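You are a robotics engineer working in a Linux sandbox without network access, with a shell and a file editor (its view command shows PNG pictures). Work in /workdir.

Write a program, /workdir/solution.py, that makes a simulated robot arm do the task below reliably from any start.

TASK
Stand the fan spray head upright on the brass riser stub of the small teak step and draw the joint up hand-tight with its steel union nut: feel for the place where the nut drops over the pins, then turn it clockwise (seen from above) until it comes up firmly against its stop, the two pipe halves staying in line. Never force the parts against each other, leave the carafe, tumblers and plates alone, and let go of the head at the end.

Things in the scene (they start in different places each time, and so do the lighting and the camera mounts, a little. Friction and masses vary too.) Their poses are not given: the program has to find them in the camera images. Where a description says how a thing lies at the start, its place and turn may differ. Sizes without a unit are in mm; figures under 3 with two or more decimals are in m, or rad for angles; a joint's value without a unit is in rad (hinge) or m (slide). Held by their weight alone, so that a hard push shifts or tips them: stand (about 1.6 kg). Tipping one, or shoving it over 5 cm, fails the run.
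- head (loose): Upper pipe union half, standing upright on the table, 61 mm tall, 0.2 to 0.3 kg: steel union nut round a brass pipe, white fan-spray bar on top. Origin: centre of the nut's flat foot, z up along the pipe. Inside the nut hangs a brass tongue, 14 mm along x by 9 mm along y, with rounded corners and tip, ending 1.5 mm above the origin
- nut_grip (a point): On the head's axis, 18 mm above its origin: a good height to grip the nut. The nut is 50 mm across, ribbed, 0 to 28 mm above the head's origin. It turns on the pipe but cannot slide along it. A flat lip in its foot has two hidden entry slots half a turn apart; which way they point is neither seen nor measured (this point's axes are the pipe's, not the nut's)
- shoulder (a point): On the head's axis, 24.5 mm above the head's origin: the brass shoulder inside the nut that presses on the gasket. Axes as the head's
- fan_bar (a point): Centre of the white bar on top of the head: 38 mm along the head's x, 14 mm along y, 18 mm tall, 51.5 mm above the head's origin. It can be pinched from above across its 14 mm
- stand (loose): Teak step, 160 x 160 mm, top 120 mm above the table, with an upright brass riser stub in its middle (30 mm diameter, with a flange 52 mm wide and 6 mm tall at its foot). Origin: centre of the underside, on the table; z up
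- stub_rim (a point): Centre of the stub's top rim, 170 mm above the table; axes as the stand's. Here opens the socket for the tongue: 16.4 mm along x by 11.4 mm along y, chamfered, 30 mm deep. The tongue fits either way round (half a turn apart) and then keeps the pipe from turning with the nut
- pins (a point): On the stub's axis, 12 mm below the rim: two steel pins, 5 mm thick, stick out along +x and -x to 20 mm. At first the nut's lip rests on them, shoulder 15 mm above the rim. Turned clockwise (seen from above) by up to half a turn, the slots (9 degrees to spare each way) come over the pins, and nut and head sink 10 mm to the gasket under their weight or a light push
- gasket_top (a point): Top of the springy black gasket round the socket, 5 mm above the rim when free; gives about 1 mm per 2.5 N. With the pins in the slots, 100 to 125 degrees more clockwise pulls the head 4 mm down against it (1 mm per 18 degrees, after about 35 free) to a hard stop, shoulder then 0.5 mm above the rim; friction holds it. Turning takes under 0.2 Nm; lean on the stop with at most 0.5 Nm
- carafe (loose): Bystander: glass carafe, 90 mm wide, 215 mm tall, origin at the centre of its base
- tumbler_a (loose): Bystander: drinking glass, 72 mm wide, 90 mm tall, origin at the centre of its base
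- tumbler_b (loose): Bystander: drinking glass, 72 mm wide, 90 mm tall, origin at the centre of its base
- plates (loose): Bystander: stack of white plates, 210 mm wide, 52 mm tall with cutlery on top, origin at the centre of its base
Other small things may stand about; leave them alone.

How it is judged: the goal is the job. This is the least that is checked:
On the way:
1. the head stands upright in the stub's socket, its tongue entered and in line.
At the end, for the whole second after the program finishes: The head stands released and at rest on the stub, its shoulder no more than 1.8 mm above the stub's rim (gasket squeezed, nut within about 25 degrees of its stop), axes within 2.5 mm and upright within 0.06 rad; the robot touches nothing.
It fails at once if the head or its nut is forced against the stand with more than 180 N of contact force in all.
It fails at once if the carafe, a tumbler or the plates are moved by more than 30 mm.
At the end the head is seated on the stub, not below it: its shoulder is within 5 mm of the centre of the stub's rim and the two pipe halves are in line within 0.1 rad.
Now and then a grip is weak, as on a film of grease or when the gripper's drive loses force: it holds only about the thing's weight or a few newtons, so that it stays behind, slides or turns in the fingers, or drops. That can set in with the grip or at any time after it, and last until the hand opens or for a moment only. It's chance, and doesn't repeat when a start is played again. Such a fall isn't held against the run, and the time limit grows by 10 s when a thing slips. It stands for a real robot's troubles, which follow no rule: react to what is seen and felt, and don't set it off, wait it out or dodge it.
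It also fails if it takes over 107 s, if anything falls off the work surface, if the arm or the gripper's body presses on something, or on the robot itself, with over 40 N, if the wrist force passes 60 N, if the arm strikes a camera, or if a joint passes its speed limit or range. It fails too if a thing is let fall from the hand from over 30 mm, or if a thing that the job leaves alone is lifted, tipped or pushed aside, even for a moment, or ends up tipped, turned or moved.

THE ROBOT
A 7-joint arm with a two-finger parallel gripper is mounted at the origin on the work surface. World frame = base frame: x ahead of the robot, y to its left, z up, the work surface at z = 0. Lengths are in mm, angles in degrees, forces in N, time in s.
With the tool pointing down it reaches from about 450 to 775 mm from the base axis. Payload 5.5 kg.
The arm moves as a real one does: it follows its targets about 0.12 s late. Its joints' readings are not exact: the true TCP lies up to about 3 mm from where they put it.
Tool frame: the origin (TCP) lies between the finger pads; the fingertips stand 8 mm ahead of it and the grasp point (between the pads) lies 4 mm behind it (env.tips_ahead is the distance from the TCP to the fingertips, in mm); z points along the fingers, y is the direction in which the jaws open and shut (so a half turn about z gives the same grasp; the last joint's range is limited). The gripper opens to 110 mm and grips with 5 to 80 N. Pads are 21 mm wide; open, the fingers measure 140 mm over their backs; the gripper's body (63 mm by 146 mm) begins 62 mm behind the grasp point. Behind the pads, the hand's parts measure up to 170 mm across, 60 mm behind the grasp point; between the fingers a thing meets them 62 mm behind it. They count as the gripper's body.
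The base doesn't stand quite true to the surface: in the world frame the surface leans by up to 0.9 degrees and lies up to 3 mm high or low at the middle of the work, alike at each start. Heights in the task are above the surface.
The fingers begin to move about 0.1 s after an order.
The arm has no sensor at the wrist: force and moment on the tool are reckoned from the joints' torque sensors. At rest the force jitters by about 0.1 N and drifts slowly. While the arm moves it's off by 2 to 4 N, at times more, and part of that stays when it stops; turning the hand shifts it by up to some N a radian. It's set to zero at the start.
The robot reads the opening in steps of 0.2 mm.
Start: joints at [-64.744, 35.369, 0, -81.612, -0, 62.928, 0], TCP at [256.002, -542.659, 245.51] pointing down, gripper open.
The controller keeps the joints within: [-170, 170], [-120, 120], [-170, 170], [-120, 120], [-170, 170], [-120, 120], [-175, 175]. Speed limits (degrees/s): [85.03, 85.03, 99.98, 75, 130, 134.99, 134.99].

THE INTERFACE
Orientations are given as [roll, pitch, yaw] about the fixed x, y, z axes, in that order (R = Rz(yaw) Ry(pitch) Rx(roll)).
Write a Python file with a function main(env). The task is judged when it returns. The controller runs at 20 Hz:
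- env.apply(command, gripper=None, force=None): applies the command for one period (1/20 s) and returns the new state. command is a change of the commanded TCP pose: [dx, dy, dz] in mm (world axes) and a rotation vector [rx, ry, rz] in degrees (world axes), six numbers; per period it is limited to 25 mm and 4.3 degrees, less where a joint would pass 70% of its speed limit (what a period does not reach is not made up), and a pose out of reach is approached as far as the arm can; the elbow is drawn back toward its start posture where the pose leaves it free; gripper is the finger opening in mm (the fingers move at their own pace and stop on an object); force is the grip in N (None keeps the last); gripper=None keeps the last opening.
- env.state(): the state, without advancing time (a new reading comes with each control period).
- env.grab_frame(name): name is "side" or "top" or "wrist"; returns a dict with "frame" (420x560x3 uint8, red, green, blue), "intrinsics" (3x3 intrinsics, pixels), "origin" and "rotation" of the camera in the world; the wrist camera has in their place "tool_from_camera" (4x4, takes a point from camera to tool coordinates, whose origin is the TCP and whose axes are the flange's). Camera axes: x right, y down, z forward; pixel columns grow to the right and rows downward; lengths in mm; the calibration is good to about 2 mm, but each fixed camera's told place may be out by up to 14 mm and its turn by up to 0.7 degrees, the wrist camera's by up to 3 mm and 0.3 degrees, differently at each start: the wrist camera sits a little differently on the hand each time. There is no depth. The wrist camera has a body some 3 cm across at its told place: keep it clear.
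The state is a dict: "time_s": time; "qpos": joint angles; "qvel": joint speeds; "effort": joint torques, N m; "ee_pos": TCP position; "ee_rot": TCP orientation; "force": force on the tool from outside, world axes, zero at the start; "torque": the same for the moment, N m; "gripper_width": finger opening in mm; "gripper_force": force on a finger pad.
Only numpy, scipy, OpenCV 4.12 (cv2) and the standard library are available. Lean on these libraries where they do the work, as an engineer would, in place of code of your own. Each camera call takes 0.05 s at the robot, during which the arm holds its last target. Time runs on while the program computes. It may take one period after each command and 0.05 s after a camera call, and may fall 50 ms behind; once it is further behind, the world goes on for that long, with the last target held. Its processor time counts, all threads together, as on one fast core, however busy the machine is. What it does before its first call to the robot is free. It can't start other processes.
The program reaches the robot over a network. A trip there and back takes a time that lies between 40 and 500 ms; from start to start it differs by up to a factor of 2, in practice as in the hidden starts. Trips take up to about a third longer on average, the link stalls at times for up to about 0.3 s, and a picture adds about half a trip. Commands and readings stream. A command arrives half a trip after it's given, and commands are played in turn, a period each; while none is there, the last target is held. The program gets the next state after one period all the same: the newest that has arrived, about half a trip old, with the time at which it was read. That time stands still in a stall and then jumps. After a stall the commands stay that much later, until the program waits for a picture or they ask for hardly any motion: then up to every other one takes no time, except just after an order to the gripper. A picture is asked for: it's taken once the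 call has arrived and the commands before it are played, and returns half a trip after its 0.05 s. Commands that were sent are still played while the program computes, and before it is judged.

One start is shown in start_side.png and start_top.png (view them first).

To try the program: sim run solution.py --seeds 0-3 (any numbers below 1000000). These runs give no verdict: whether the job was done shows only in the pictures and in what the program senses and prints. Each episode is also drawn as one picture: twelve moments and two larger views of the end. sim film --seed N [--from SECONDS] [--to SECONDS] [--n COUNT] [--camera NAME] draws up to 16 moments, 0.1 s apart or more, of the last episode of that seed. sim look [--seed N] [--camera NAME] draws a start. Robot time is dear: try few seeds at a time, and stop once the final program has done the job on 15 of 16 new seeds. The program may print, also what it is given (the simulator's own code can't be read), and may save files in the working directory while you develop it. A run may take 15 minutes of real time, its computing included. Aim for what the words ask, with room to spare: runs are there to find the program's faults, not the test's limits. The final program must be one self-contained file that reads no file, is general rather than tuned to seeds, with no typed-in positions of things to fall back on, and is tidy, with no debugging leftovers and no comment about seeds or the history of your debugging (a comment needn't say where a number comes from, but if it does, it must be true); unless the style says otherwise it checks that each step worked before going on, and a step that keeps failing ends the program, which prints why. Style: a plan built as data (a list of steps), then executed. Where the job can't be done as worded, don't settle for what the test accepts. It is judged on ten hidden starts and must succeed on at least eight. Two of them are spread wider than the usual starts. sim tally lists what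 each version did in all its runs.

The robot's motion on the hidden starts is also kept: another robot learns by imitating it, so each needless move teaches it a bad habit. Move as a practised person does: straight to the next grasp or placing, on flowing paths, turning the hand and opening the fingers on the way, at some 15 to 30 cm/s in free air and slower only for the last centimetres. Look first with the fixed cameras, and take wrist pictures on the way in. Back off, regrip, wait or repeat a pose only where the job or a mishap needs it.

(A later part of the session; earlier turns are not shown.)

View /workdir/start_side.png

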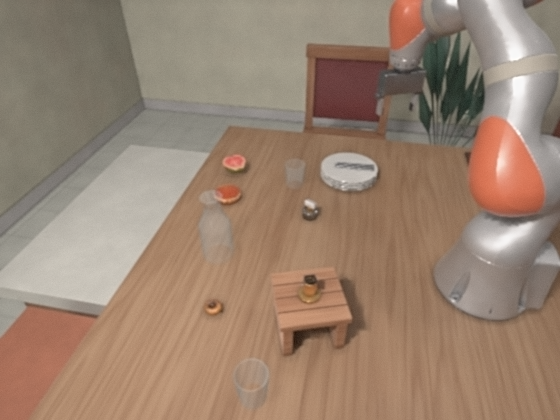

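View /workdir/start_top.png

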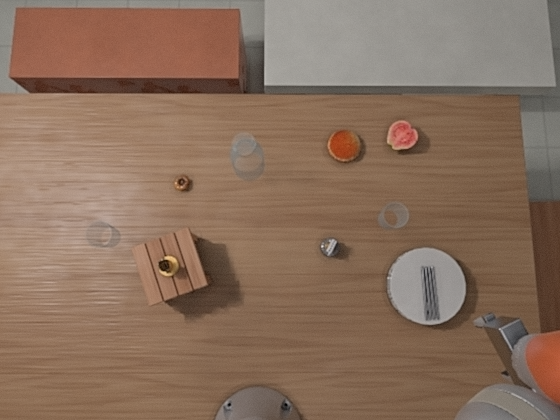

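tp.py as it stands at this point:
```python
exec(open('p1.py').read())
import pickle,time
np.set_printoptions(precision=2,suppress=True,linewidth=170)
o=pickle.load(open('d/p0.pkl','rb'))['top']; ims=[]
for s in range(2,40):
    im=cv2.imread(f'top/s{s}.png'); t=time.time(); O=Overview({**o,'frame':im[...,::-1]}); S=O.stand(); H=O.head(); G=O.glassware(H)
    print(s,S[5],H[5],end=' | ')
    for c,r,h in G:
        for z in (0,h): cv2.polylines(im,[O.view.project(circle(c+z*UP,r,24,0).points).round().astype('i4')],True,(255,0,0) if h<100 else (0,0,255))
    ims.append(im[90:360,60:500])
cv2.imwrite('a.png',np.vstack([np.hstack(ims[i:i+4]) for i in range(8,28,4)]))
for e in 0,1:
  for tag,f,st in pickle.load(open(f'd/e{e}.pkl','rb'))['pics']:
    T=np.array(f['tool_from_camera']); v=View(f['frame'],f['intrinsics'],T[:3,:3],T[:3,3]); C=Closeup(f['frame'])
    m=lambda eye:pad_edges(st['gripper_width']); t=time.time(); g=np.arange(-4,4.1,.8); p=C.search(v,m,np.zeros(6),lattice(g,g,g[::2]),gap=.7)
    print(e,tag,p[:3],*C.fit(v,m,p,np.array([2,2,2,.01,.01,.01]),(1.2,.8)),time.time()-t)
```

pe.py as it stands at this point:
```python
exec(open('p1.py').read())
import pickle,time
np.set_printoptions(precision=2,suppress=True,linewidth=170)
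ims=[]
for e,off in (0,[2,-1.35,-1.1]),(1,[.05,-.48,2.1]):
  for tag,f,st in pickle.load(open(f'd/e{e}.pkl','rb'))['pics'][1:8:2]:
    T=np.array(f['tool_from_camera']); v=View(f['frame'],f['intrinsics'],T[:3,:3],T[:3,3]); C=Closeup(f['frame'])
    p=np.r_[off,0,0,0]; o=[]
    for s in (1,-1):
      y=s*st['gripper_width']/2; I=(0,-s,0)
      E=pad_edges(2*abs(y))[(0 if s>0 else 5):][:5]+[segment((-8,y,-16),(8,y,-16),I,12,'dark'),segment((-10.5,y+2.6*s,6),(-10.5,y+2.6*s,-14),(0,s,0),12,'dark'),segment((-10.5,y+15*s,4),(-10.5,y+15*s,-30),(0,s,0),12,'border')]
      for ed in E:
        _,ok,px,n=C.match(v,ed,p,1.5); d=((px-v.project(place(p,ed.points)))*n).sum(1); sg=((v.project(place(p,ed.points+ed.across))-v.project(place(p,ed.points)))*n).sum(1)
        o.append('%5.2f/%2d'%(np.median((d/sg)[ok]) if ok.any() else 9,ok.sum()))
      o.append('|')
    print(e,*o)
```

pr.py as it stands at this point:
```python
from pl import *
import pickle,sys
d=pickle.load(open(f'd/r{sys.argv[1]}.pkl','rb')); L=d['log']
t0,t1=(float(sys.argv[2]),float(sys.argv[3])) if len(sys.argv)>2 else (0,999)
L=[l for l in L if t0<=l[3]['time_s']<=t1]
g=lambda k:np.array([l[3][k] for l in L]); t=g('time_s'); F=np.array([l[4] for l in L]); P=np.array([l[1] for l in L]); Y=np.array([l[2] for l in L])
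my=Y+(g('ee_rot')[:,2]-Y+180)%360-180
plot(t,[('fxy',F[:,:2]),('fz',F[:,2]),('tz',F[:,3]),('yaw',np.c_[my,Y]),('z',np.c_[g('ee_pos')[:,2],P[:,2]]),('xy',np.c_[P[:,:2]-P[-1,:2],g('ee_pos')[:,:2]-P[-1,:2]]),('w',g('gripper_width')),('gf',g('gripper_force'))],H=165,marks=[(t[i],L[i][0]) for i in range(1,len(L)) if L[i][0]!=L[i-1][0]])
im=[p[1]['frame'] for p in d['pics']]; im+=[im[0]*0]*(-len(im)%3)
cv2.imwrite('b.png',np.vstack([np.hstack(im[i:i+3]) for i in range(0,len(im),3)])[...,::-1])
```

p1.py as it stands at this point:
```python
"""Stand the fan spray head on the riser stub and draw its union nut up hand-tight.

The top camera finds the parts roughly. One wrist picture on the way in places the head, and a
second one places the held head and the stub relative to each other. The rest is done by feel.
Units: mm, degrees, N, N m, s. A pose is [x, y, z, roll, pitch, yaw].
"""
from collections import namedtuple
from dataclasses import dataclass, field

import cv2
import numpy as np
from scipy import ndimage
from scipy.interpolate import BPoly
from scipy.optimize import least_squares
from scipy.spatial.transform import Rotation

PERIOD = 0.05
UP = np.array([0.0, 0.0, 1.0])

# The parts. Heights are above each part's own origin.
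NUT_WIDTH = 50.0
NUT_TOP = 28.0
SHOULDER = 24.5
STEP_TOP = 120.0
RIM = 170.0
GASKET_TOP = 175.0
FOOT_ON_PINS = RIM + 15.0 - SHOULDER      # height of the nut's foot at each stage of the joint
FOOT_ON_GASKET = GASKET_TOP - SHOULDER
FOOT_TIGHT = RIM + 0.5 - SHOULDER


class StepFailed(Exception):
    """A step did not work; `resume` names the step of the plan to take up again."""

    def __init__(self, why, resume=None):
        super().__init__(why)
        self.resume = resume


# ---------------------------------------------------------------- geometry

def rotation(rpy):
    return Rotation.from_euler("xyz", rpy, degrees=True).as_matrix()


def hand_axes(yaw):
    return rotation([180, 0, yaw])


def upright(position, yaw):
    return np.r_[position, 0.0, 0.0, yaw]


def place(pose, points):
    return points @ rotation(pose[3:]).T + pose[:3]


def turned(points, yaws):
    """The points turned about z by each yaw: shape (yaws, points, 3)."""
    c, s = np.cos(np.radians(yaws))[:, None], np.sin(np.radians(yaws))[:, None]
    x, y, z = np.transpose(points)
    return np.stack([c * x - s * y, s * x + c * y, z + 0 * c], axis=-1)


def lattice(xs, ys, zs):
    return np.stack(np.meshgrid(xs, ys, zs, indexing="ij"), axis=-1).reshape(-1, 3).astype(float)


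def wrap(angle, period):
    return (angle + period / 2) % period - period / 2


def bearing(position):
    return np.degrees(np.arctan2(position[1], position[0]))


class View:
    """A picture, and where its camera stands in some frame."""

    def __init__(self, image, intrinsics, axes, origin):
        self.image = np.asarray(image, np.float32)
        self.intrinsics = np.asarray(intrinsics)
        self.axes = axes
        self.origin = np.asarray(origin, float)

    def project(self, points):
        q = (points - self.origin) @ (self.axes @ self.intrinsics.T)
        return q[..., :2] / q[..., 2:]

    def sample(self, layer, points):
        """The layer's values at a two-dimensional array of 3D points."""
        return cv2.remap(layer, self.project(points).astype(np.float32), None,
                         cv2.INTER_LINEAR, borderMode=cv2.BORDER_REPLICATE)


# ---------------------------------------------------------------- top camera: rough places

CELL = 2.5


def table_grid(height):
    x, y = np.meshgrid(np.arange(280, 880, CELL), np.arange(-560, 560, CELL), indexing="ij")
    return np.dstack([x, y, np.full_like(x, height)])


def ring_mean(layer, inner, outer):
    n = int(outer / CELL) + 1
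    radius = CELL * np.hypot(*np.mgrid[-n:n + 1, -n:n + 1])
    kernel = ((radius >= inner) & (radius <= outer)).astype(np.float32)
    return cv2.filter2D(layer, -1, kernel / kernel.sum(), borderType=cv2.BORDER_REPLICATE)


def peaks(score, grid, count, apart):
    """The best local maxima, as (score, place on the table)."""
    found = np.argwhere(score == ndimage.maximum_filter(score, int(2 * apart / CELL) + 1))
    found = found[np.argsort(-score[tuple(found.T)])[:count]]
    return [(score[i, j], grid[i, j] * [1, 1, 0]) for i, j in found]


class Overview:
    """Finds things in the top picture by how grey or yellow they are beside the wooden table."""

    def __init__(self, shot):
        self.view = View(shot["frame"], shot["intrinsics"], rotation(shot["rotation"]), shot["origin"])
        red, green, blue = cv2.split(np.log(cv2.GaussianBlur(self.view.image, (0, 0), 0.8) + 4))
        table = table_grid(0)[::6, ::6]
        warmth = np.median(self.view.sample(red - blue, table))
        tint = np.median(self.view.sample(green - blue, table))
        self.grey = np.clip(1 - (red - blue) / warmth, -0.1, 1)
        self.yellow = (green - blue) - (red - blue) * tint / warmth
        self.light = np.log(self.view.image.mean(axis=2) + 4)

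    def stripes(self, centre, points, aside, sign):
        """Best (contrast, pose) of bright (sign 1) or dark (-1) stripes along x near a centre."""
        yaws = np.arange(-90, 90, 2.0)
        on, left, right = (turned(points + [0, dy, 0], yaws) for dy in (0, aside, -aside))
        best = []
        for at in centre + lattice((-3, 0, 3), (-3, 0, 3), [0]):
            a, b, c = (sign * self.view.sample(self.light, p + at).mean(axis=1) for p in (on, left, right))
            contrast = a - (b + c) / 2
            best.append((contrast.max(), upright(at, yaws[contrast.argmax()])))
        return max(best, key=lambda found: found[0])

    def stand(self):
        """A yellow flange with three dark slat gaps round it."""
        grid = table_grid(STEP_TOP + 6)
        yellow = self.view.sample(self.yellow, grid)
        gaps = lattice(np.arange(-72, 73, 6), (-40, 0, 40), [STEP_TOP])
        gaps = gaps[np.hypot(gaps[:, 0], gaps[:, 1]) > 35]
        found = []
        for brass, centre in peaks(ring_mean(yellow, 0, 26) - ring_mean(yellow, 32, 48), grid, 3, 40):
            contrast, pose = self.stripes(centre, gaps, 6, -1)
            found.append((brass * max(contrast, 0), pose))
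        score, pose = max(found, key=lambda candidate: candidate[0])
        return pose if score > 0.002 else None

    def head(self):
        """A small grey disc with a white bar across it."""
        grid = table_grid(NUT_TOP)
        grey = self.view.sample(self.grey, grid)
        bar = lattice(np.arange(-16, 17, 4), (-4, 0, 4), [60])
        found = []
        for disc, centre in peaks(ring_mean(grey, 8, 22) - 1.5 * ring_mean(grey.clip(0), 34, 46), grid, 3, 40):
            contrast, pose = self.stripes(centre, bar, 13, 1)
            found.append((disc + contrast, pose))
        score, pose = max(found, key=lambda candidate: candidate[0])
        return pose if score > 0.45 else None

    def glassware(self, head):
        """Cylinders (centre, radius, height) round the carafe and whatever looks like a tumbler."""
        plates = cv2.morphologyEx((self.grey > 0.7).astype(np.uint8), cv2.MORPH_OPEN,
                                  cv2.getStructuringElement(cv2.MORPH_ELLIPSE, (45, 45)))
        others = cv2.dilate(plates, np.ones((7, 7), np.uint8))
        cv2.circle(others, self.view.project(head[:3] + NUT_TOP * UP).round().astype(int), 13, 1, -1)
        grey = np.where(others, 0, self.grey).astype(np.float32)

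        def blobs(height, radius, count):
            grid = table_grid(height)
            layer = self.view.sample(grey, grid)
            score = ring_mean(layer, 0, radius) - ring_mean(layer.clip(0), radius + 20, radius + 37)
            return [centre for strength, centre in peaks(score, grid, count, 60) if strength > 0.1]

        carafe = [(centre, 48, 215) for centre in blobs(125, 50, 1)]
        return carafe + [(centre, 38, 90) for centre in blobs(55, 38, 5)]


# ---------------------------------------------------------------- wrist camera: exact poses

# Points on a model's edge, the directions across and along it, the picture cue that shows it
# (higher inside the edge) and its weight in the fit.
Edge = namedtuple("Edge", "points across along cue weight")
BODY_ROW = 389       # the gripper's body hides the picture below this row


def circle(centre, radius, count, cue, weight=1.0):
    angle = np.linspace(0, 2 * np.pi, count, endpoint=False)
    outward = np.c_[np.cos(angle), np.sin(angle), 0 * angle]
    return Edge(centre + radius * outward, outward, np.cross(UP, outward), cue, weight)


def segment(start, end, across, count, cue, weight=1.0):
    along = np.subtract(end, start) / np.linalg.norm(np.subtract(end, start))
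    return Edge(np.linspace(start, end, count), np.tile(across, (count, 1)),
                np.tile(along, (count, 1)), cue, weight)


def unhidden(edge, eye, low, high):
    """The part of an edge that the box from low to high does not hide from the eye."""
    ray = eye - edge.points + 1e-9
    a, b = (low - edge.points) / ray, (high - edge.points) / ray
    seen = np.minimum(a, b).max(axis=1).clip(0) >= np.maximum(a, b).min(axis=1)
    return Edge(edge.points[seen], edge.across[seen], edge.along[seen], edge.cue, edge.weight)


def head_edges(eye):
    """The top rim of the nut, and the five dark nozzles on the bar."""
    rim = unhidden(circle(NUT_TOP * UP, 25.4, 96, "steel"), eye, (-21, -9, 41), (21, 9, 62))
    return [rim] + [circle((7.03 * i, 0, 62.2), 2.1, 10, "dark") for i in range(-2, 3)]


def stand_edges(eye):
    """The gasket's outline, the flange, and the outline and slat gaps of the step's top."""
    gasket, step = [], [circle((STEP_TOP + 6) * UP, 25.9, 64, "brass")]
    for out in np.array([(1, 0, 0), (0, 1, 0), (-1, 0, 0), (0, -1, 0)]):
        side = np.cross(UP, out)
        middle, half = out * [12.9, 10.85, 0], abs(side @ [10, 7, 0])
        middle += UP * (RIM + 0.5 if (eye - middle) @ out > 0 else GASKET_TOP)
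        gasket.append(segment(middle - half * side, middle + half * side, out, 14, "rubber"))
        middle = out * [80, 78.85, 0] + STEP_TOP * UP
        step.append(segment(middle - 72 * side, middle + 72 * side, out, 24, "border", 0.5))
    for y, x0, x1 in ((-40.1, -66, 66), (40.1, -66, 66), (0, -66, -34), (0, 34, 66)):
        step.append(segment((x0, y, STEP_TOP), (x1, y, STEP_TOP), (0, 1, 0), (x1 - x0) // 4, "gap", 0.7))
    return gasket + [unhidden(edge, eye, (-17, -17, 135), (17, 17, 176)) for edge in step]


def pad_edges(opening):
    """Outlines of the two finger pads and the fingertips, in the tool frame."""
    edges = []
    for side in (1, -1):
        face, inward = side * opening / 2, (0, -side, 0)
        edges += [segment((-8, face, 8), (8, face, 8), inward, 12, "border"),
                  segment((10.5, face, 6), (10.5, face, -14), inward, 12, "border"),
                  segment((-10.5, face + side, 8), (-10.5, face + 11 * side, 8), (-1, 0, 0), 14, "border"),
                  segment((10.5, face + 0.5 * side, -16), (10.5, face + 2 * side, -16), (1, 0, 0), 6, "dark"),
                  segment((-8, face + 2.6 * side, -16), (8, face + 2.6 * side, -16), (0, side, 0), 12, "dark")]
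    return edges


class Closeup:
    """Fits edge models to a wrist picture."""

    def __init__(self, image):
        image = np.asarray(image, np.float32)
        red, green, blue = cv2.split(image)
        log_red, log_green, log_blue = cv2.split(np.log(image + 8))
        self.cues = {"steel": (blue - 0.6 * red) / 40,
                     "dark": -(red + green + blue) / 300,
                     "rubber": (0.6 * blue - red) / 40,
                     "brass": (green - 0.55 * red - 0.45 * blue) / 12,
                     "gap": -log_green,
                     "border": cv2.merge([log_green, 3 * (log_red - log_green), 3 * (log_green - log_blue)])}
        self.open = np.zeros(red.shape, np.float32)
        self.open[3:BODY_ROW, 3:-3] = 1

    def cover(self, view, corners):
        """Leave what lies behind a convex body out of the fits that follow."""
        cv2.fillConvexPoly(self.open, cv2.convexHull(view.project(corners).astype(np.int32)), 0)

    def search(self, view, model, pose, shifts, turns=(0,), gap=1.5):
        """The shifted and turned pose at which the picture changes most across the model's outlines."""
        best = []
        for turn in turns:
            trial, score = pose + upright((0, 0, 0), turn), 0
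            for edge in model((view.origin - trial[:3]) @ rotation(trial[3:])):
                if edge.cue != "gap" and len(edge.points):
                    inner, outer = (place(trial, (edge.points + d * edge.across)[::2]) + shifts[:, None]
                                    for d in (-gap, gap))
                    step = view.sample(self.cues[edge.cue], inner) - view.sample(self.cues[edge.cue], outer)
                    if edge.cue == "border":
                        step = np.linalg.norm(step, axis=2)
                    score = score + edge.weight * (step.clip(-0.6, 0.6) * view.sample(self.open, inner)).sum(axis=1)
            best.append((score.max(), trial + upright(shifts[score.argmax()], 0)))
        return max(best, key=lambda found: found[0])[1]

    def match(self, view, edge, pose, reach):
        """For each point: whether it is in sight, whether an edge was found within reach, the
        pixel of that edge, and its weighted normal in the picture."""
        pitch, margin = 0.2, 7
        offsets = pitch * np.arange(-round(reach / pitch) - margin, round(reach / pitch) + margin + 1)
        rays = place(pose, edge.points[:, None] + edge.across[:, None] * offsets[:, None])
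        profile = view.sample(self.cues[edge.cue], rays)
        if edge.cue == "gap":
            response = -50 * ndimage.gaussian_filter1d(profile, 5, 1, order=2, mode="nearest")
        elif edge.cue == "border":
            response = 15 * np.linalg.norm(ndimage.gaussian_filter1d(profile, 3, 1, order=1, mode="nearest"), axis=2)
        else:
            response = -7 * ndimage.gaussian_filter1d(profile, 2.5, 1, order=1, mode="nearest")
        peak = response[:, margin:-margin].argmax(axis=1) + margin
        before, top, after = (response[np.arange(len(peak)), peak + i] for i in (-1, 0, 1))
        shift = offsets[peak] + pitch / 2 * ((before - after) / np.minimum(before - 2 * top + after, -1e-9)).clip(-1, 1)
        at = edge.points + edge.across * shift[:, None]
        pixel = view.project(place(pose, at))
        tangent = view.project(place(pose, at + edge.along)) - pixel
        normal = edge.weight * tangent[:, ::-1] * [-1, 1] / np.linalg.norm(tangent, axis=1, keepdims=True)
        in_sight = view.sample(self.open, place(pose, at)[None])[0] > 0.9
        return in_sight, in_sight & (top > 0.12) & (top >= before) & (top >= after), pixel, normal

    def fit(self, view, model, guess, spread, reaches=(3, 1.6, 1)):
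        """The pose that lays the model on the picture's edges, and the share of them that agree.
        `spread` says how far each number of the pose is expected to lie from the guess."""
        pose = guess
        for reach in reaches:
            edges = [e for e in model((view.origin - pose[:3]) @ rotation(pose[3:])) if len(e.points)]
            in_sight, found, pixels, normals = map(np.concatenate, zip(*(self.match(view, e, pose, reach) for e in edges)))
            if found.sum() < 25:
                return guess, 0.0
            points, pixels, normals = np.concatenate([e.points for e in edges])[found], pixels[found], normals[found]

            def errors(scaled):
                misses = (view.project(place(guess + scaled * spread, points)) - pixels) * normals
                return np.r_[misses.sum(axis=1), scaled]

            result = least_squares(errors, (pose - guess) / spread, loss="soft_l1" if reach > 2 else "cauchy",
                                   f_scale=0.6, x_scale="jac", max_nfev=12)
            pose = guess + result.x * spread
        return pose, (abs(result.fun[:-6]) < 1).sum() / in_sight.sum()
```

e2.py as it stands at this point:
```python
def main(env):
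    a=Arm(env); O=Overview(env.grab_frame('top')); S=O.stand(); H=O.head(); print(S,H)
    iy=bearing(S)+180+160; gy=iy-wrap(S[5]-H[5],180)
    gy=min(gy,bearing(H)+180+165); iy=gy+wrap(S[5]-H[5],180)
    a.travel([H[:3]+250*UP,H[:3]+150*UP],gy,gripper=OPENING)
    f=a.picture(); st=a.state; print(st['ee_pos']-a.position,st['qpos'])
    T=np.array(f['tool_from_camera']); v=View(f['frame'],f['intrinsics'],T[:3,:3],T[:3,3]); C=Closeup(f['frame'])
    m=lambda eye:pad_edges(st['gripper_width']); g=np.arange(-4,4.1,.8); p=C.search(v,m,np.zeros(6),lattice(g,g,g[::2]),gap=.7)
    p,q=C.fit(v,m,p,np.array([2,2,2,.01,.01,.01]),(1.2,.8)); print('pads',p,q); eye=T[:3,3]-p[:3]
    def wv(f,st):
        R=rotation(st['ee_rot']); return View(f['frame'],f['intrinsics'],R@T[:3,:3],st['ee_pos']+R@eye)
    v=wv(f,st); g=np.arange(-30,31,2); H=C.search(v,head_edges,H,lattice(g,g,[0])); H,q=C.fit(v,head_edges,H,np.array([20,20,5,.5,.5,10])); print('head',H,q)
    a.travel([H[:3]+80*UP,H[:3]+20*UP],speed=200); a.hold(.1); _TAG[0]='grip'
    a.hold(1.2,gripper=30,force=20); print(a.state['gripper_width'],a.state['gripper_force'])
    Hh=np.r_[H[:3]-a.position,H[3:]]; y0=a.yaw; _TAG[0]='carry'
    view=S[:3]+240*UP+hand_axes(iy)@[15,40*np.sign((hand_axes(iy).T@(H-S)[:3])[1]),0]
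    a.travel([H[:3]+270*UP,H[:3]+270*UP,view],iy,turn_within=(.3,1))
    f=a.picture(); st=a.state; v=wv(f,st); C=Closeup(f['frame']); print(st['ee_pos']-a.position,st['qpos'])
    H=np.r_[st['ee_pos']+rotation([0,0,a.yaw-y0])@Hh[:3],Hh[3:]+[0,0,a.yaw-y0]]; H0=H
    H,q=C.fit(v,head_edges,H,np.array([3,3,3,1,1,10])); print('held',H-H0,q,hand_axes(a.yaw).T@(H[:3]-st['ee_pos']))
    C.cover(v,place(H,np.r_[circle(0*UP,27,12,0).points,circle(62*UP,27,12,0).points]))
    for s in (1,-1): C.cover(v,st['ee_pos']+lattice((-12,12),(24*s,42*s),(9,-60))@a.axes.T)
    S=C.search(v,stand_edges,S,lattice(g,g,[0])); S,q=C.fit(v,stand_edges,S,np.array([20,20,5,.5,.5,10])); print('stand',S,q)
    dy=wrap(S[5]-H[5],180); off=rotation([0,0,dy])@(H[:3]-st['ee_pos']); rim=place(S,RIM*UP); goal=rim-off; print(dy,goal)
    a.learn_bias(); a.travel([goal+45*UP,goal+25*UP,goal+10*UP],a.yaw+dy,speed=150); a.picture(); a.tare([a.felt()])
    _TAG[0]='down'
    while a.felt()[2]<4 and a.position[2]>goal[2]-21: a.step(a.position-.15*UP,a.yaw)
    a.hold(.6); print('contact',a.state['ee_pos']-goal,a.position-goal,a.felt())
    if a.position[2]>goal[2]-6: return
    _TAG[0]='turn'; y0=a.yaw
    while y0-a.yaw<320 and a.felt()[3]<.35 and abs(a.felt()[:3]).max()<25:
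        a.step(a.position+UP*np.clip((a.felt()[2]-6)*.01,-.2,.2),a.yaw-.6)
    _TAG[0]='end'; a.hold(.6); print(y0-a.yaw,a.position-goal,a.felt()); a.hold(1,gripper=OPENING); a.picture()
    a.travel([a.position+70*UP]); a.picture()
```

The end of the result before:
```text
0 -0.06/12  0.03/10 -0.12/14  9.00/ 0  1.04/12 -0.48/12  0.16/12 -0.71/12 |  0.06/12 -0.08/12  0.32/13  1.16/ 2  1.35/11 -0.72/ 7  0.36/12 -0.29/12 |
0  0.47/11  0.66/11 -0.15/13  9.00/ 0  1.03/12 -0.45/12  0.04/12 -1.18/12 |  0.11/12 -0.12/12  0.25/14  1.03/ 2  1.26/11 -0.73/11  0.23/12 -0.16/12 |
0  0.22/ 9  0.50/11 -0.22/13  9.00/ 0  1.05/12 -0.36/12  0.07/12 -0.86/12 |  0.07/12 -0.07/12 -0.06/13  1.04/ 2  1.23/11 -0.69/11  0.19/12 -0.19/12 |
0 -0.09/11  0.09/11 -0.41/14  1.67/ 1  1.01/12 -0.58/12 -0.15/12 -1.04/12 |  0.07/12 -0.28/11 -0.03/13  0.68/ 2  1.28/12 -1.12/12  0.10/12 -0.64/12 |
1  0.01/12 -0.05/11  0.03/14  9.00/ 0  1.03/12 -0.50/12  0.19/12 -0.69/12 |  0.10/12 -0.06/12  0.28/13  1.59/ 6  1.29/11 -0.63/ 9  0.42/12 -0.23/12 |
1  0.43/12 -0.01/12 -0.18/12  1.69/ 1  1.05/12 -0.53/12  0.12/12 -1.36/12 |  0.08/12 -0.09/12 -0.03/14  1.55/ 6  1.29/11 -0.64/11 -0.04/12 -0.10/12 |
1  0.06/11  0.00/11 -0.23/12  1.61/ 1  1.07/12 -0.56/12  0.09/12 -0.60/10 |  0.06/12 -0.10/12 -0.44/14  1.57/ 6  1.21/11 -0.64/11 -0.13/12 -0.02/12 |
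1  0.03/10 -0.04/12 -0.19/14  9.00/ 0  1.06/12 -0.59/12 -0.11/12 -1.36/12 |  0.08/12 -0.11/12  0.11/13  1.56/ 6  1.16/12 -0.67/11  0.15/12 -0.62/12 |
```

```bash
cd /workdir; python3 - <<'E'
s=open('p1.py').read()
a=s.index('                  segment((10.5, face + 0.5');b=s.index("    return edges\n")
s=s[:a]+'''                  segment((10.5, face + 0.5 * side, -18), (10.5, face + 2.4 * side, -18), (1, 0, 0), 6, "dark"),
                  segment((-8, back, -18), (8, back, -18), (0, side, 0), 12, "dark"),
                  segment((-10.5, back, 6), (-10.5, back, -16), (0, side, 0), 12, "dark")]
'''+s[b:]
s=s.replace("face, inward = side * opening / 2, (0, -side, 0)","face, back, inward = side * opening / 2, side * (opening / 2 + 2.85), (0, -side, 0)")
open('p1.py','w').write(s)
E
python3 tp.py | cut -c1-100; python3 pe.py | head -2 >/dev/null
python3 - <<'E'
s=open('/workdir/e2.py').read()
a=s.index("    _TAG[0]='down'")
s=s[:a].replace("a.picture(); a.tare([a.felt()])","a.hold(.3); a.tare([a.felt()])")+'''    _TAG[0]='down'
    while a.felt()[2]<3 and a.position[2]>goal[2]-21: a.step(a.position-(.8 if a.position[2]>goal[2]-6 else .15)*UP,a.yaw)
    a.hold(.2); print('contact',a.state['ee_pos']-goal,a.position-goal,a.felt())
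    if a.position[2]>goal[2]-6: return
    _TAG[0]='turn'; y0=a.yaw
    while y0-a.yaw<200 and a.felt()[3]<.35 and a.felt()[2]>3:
        a.step(a.position+UP*np.clip((a.felt()[2]-8)*.01,-.2,.2),a.yaw-1.5)
    slot=a.measured_yaw()-11; print('slot',y0-slot,a.yaw-slot); _TAG[0]='sink'
    while a.position[2]>goal[2]-28 and (a.felt()[2]<4):
        a.step(a.position-UP*.3,a.yaw+np.clip(slot-a.yaw,-1,1))
    a.hold(.3); print('sunk',a.position-goal,a.felt()); _TAG[0]='tight'; a.hold(.1,force=12)
    while slot-a.yaw<150 and a.felt()[3]<.3:
        a.step(a.position+UP*np.clip((a.felt()[2]-5)*.03,-.3,.3),a.yaw-(1.5 if slot-a.yaw<88 else .35))
    _TAG[0]='end'; a.hold(.6); print(slot-a.yaw,a.position-goal,a.felt()); a.hold(.5,gripper=OPENING); a.picture()
    a.travel([a.position+70*UP]); a.picture()
'''
open('/workdir/e3.py','w').write(s)
E
cat p1.py p2.py e3.py dev.py > x.py; sim run x.py --seeds 0,3;  python3 pr.py 1 10 99; mv a.png c.png; python3 pr.py 2 10 99
```

View /workdir/c.png

View /workdir/a.png

```text
2 -26.0 -14.0 | 3 2.0 2.0 | 4 -26.0 -6.0 | 5 -12.0 -46.0 | 6 -8.0 -4.0 | 7 -18.0 -6.0 | 8 14.0 -30.0
0 h [ 2.4 -1.6 -0.8] [ 1.92 -1.39 -1.44 -0.   -0.   -0.  ] 0.9338235294117647 0.01852273941040039
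0 h [ 2.4 -1.6 -0.8] [ 2.17 -1.39 -1.27 -0.    0.   -0.  ] 0.8823529411764706 0.017577409744262695
0 h [ 2.4 -1.6 -0.8] [ 2.12 -1.48 -1.09 -0.   -0.   -0.  ] 0.8823529411764706 0.019546985626220703
0 s [ 2.4 -1.6 -0.8] [ 2.15 -1.41 -1.18 -0.    0.   -0.  ] 0.8970588235294118 0.016811609268188477
0 s [ 2.4 -1.6 -0.8] [ 2.12 -1.4  -1.21 -0.   -0.   -0.  ] 0.8897058823529411 0.017095565795898438
0 s [ 2.4 -1.6 -0.8] [ 1.95 -1.35 -1.44 -0.   -0.   -0.  ] 0.8088235294117647 0.018221616744995117
0 s [ 2.4 -1.6 -0.8] [ 2.19 -1.39 -1.24 -0.    0.   -0.  ] 0.9264705882352942 0.01790618896484375
0 s [ 2.4 -1.6 -0.8] [ 2.13 -1.4  -1.22 -0.   -0.   -0.  ] 0.9485294117647058 0.017150163650512695
1 h [-0.  -0.8  2.4] [-0.07 -0.45  1.9  -0.   -0.   -0.  ] 0.9632352941176471 0.01718878746032715
1 h [-0.  -0.8  2.4] [-0.09 -0.5   1.9  -0.   -0.   -0.  ] 0.9705882352941176 0.017481565475463867
1 h [-0.  -0.8  2.4] [ 0.23 -0.46  1.99 -0.    0.   -0.  ] 0.9485294117647058 0.01788496971130371
1 h [-0.  -0.8  2.4] [ 0.15 -0.49  2.02 -0.    0.   -0.  ] 0.9191176470588235 0.017388343811035156
1 s [-0.  -0.8  2.4] [ 0.23 -0.45  2.04 -0.    0.   -0.  ] 0.9117647058823529 0.021824359893798828
1 s [-0.  -0.8  2.4] [ 0.25 -0.46  2.03 -0.    0.   -0.  ] 0.9485294117647058 0.018213987350463867
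1 s [-0.  -0.8  2.4] [-0.03 -0.5   1.95 -0.   -0.   -0.  ] 0.875 0.018039703369140625
1 s [-0.  -0.8  2.4] [ 0.11 -0.48  2.03 -0.   -0.   -0.  ] 0.9411764705882353 0.017400503158569336
1 s [-0.  -0.8  2.4] [ 0.15 -0.49  2.02 -0.    0.   -0.  ] 0.9558823529411765 0.017589092254638672
seed 0: ran (29.49 s, 0.11 s of it while the program computed)
  peaks (forces smoothed over 0.04 s; joint_speed as a share of its limit): {'wrist_N': 9.89, 'joint_speed': 0.45}
  printed:
    [552.5  93.    0.    0.    0.  -28. ] [ 532.5 -213.     0.     0.     0.    14. ]
    [-0.01  0.03  0.02] [ -40.12   42.51   26.78  -90.54  -22.6    52.4  -148.61]
    pads [ 1.92 -1.41 -1.45 -0.   -0.   -0.  ] 0.9044117647058824
    head [ 529.11 -215.85   -0.27   -0.79   -0.16   13.92] 1.0
    50.094 19.99858927461446
    [-0.08 -0.03 -0.1 ] [  5.63  26.5    2.82 -96.99  -1.51  56.57 -92.24]
    held [ 0.22 -0.63 -1.68 -0.08 -0.13  0.25] 0.7954545454545454 [ 0.66 -0.09 21.68]
    stand [545.61  90.87  -4.09   0.22   0.01 -28.15] 0.9424778761061947
    -0.31343548474737304 [545.11  90.9  187.59]
    contact [  0.02   0.07 -12.02] [  0.    0.  -12.3] [-1.35  2.4  11.64  0.08]
    slot 79.81100621749556 4.81100621749556
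    sunk [  0.     0.   -24.14] [-3.91 -2.76  6.35  0.02]
    123.14999999999944 [  0.     0.   -25.73] [1.74 2.45 5.67 0.43]
    saved r2
seed 3: ran (31.62 s, 0.23 s of it while the program computed)
  peaks (forces smoothed over 0.04 s; joint_speed as a share of its limit): {'wrist_N': 17.05, 'joint_speed': 0.51}
  printed:
    [ 423.  -139.5    0.     0.     0.     6. ] [387. 160.   0.   0.   0.   2.]
    [ 22.85 -10.12  10.5 ] [  -8.71   29.84   36.13 -114.09  -25.71   44.85  -95.  ]
    pads [ 0.16 -0.51 -1.81 -0.    0.   -0.  ] 0.9558823529411765
    head [392.03 170.97  -6.47  -0.21  -0.14  -0.06] 0.9924242424242424
    30.008 0.7371994843498442
    [ 22.87 -10.09  10.48] [ -22.64   23.49   10.71 -100.22   -6.36   56.91 -151.05]
    held [0. 0. 0. 0. 0. 0.] 0.0 [-0. -0. 20.]
    stand [ 420.92 -132.76   -1.04    0.03   -0.31    4.27] 0.8818897637795275
    0.3249879520061967 [ 420.01 -132.91  188.96]
    contact [ 22.86 -10.12 -10.44] [  0.   0. -21.] [ 0.46 -0.81 -0.57 -0.02]
    slot 10.996838836933023 10.996838836933023
    sunk [  0.    0.  -28.2] [ 0.45  1.1  -0.1   0.04]
    138.5499999999992 [  0.    0.  -53.2] [-7.64 -1.83 11.38  0.29]
    saved r1
seed 0 drawn, picture: /workdir/pics/film_7_0.png
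seed 3 drawn, picture: /workdir/pics/film_7_3.png
2 run
```

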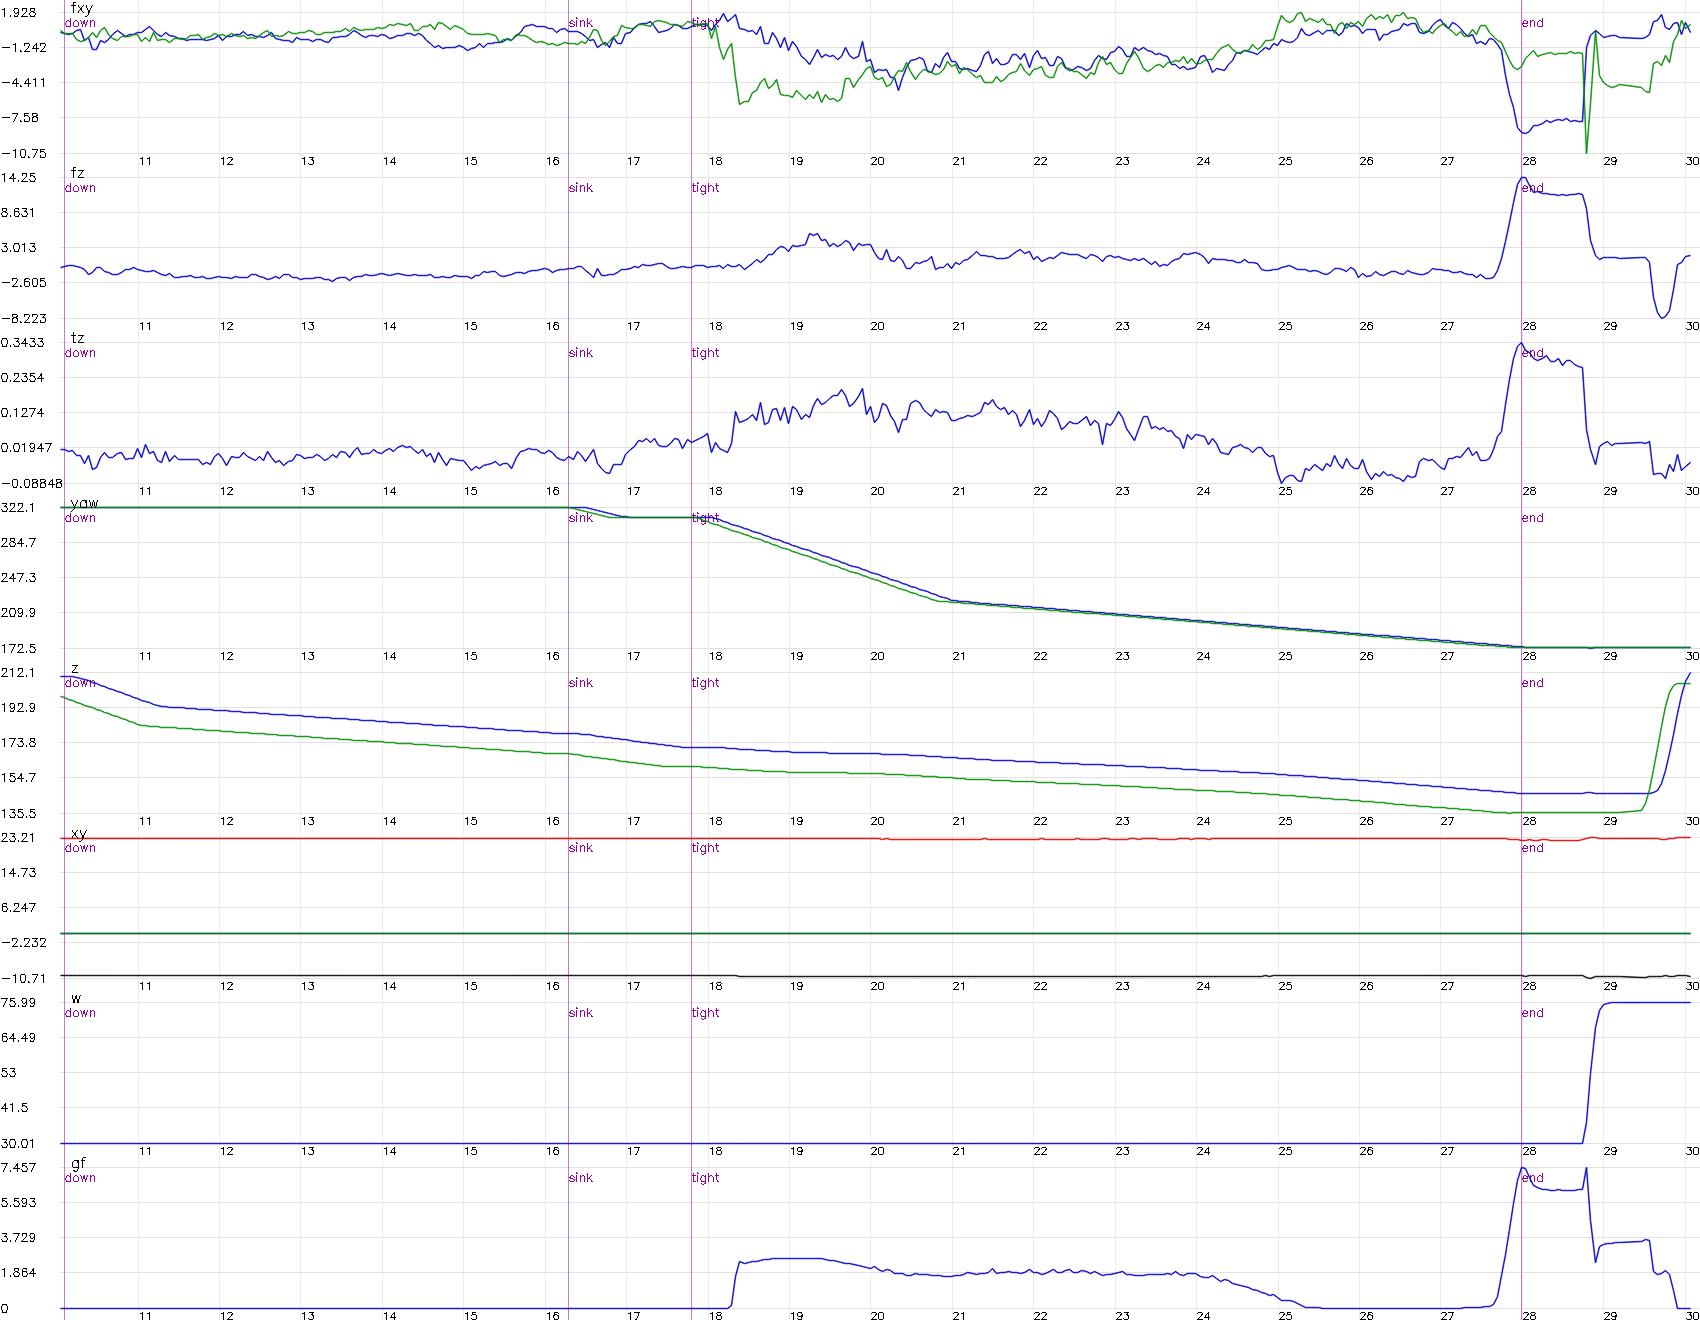

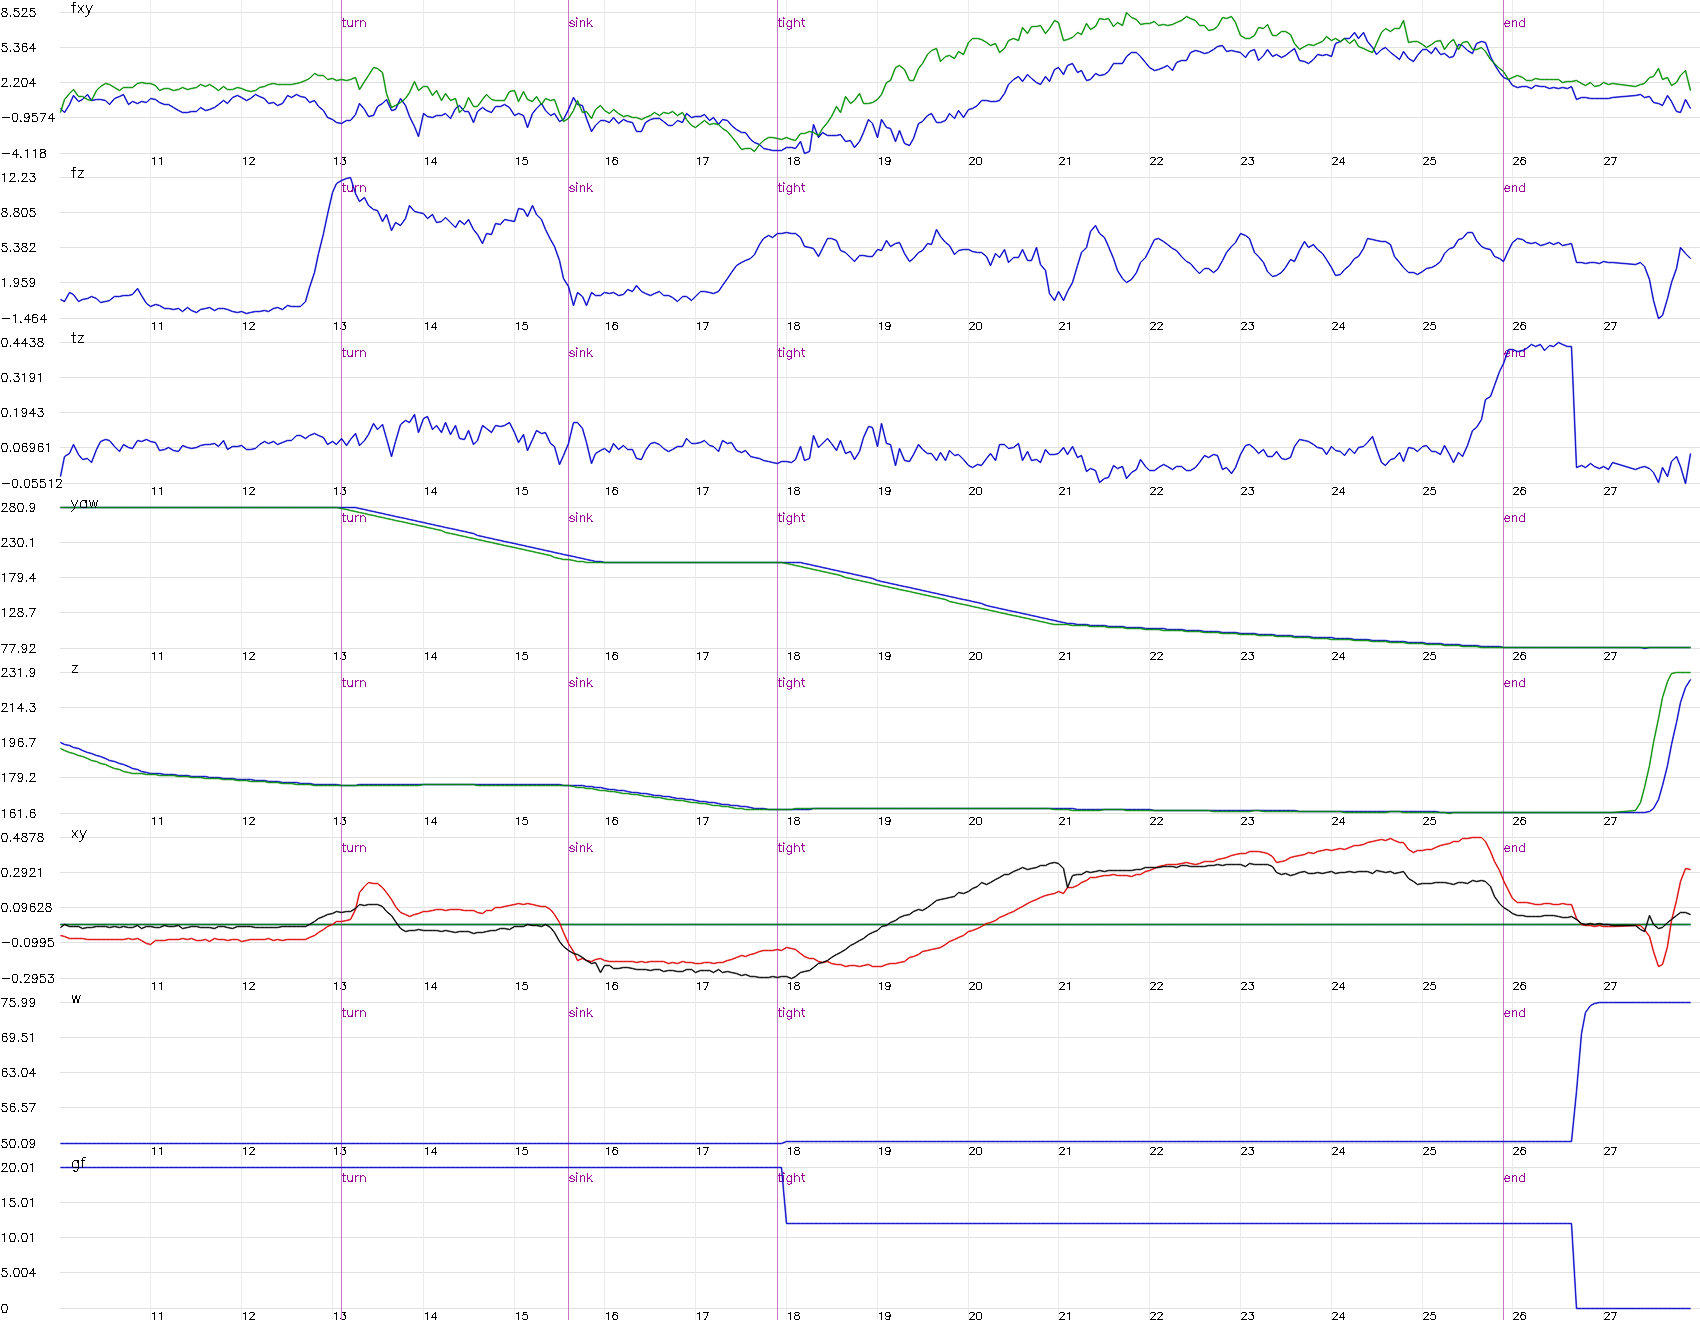

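```bash
cd /workdir; cat > an.py <<'E'
exec(open('p1.py').read())
import pickle,time
np.set_printoptions(precision=2,suppress=True,linewidth=170)
def draw(view,C,model,pose,half=85,k=3):
    E=model((view.origin-pose[:3])@rotation(pose[3:]))
    c=view.project(place(pose,E[0].points).mean(0)).astype(int); o=c-half
    im=cv2.warpAffine(view.image,np.array([[k,0,-o[0]*k],[0,k,-o[1]*k]],float),(2*half*k,)*2,flags=cv2.INTER_CUBIC).clip(0,255).astype('u1')
    for e in E:
        if not len(e.points): continue
        _,ok,q,n=C.match(view,e,pose,1.)
        for p,g,qq in zip(view.project(place(pose,e.points)),ok,q):
            cv2.circle(im,((p-o)*k).round().astype(int),1,(0,255,0) if g else (255,0,0),-1)
            if g: cv2.circle(im,((qq-o)*k).round().astype(int),1,(255,0,255),-1)
    return im
if __name__=='__main__':
  ims=[]
  for r,idx in ((0,(2,3,4,5)),(2,(2,3,4))):
    d=pickle.load(open(f'd/r{r}.pkl','rb'))
    for i in idx:
        _,f,st,tag=d['pics'][i]; T=np.array(f['tool_from_camera']); R=rotation(st['ee_rot']); eye=T[:3,3]-[2.1,-1.4,-1.25]
        v=View(f['frame'],f['intrinsics'],R@T[:3,:3],st['ee_pos']+R@eye); C=Closeup(f['frame'])
        H=upright(st['ee_pos']-20*UP,-28); 
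        if st['gripper_width']>60: H[2]=-4+(146 if r else 158)
        g=np.arange(-4,5,1.); H=C.search(v,head_edges,H,lattice(g,g,g[::2])); H,q=C.fit(v,head_edges,H,np.array([3,3,3,.5,.5,10]))
        ims.append(draw(v,C,head_edges,H))
        C.cover(v,place(H,np.r_[circle(0*UP,27,12,0).points,circle(62*UP,27,12,0).points]))
        w=st['gripper_width']/2
        for s in (1,-1): C.cover(v,st['ee_pos']+lattice((-12,12),((w-1)*s,(w+17)*s),(9,-60))@R.T)
        S,q2=C.fit(v,stand_edges,upright([545.5,90.8,-4],-28.1),np.array([20,20,5,.5,.5,10]))
        print(r,i,'H',H,'%.2f'%q,'tool',R.T@(H[:3]-st['ee_pos']),'S',S,'%.2f'%q2,'rel',H[:3]-place(S,160*UP)+160*UP)
  cv2.imwrite('a.png',np.vstack([np.hstack(ims[:3]),np.hstack(ims[4:7])])[...,::-1])
E
python3 an.py
```

View /workdir/a.png

```text
0 2 H [516.11  70.96 220.3   -0.91  -0.27 -27.71] 0.83 tool [-0.47 -0.11 19.6 ] S [545.53  91.12  -4.     0.24   0.07 -28.17] 0.94 rel [-29.29 -19.48 224.3 ]
0 3 H [545.31  90.33 175.99  -1.07  -0.4  -28.29] 0.82 tool [-0.36 -0.09 19.48] S [545.22  90.54  -4.16  -0.17  -0.04 -28.12] 0.88 rel [ -0.05  -0.67 180.15]
0 4 H [544.97  92.15 145.59   0.13  -0.05 -37.81] 0.67 tool [ 0.29  2.19 26.66] S [545.01  89.75  -3.68  -0.66  -0.19 -28.07] 0.91 rel [ -0.44   0.52 149.28]
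0 5 H [544.84  92.6  144.61   0.46  -0.16 -37.55] 0.97 tool [ 0.44  2.64 97.57] S [546.68  90.64  -3.26  -0.11  -0.76 -28.2 ] 0.90 rel [ -0.11   0.7  147.88]
2 2 H [516.3   70.19 218.36  -0.69  -0.18 -27.96] 0.80 tool [ 0.33 -0.14 21.55] S [545.62  91.11  -3.91   0.24   0.01 -28.14] 0.94 rel [-29.03 -20.3  222.26]
2 3 H [545.05  91.26 142.     0.02   0.02 -48.81] 0.76 tool [ 0.34 -0.13 19.87] S [546.23  90.13  -4.21   0.18  -0.56 -29.17] 0.90 rel [  0.44   0.82 146.22]
2 4 H [544.98  90.3  141.5   -1.72   0.   -30.66] 0.66 tool [-0.63 -0.04 90.28] S [547.28  90.38  -4.51   0.37  -0.83 -29.13] 0.96 rel [  0.24  -0.31 146.02]
```

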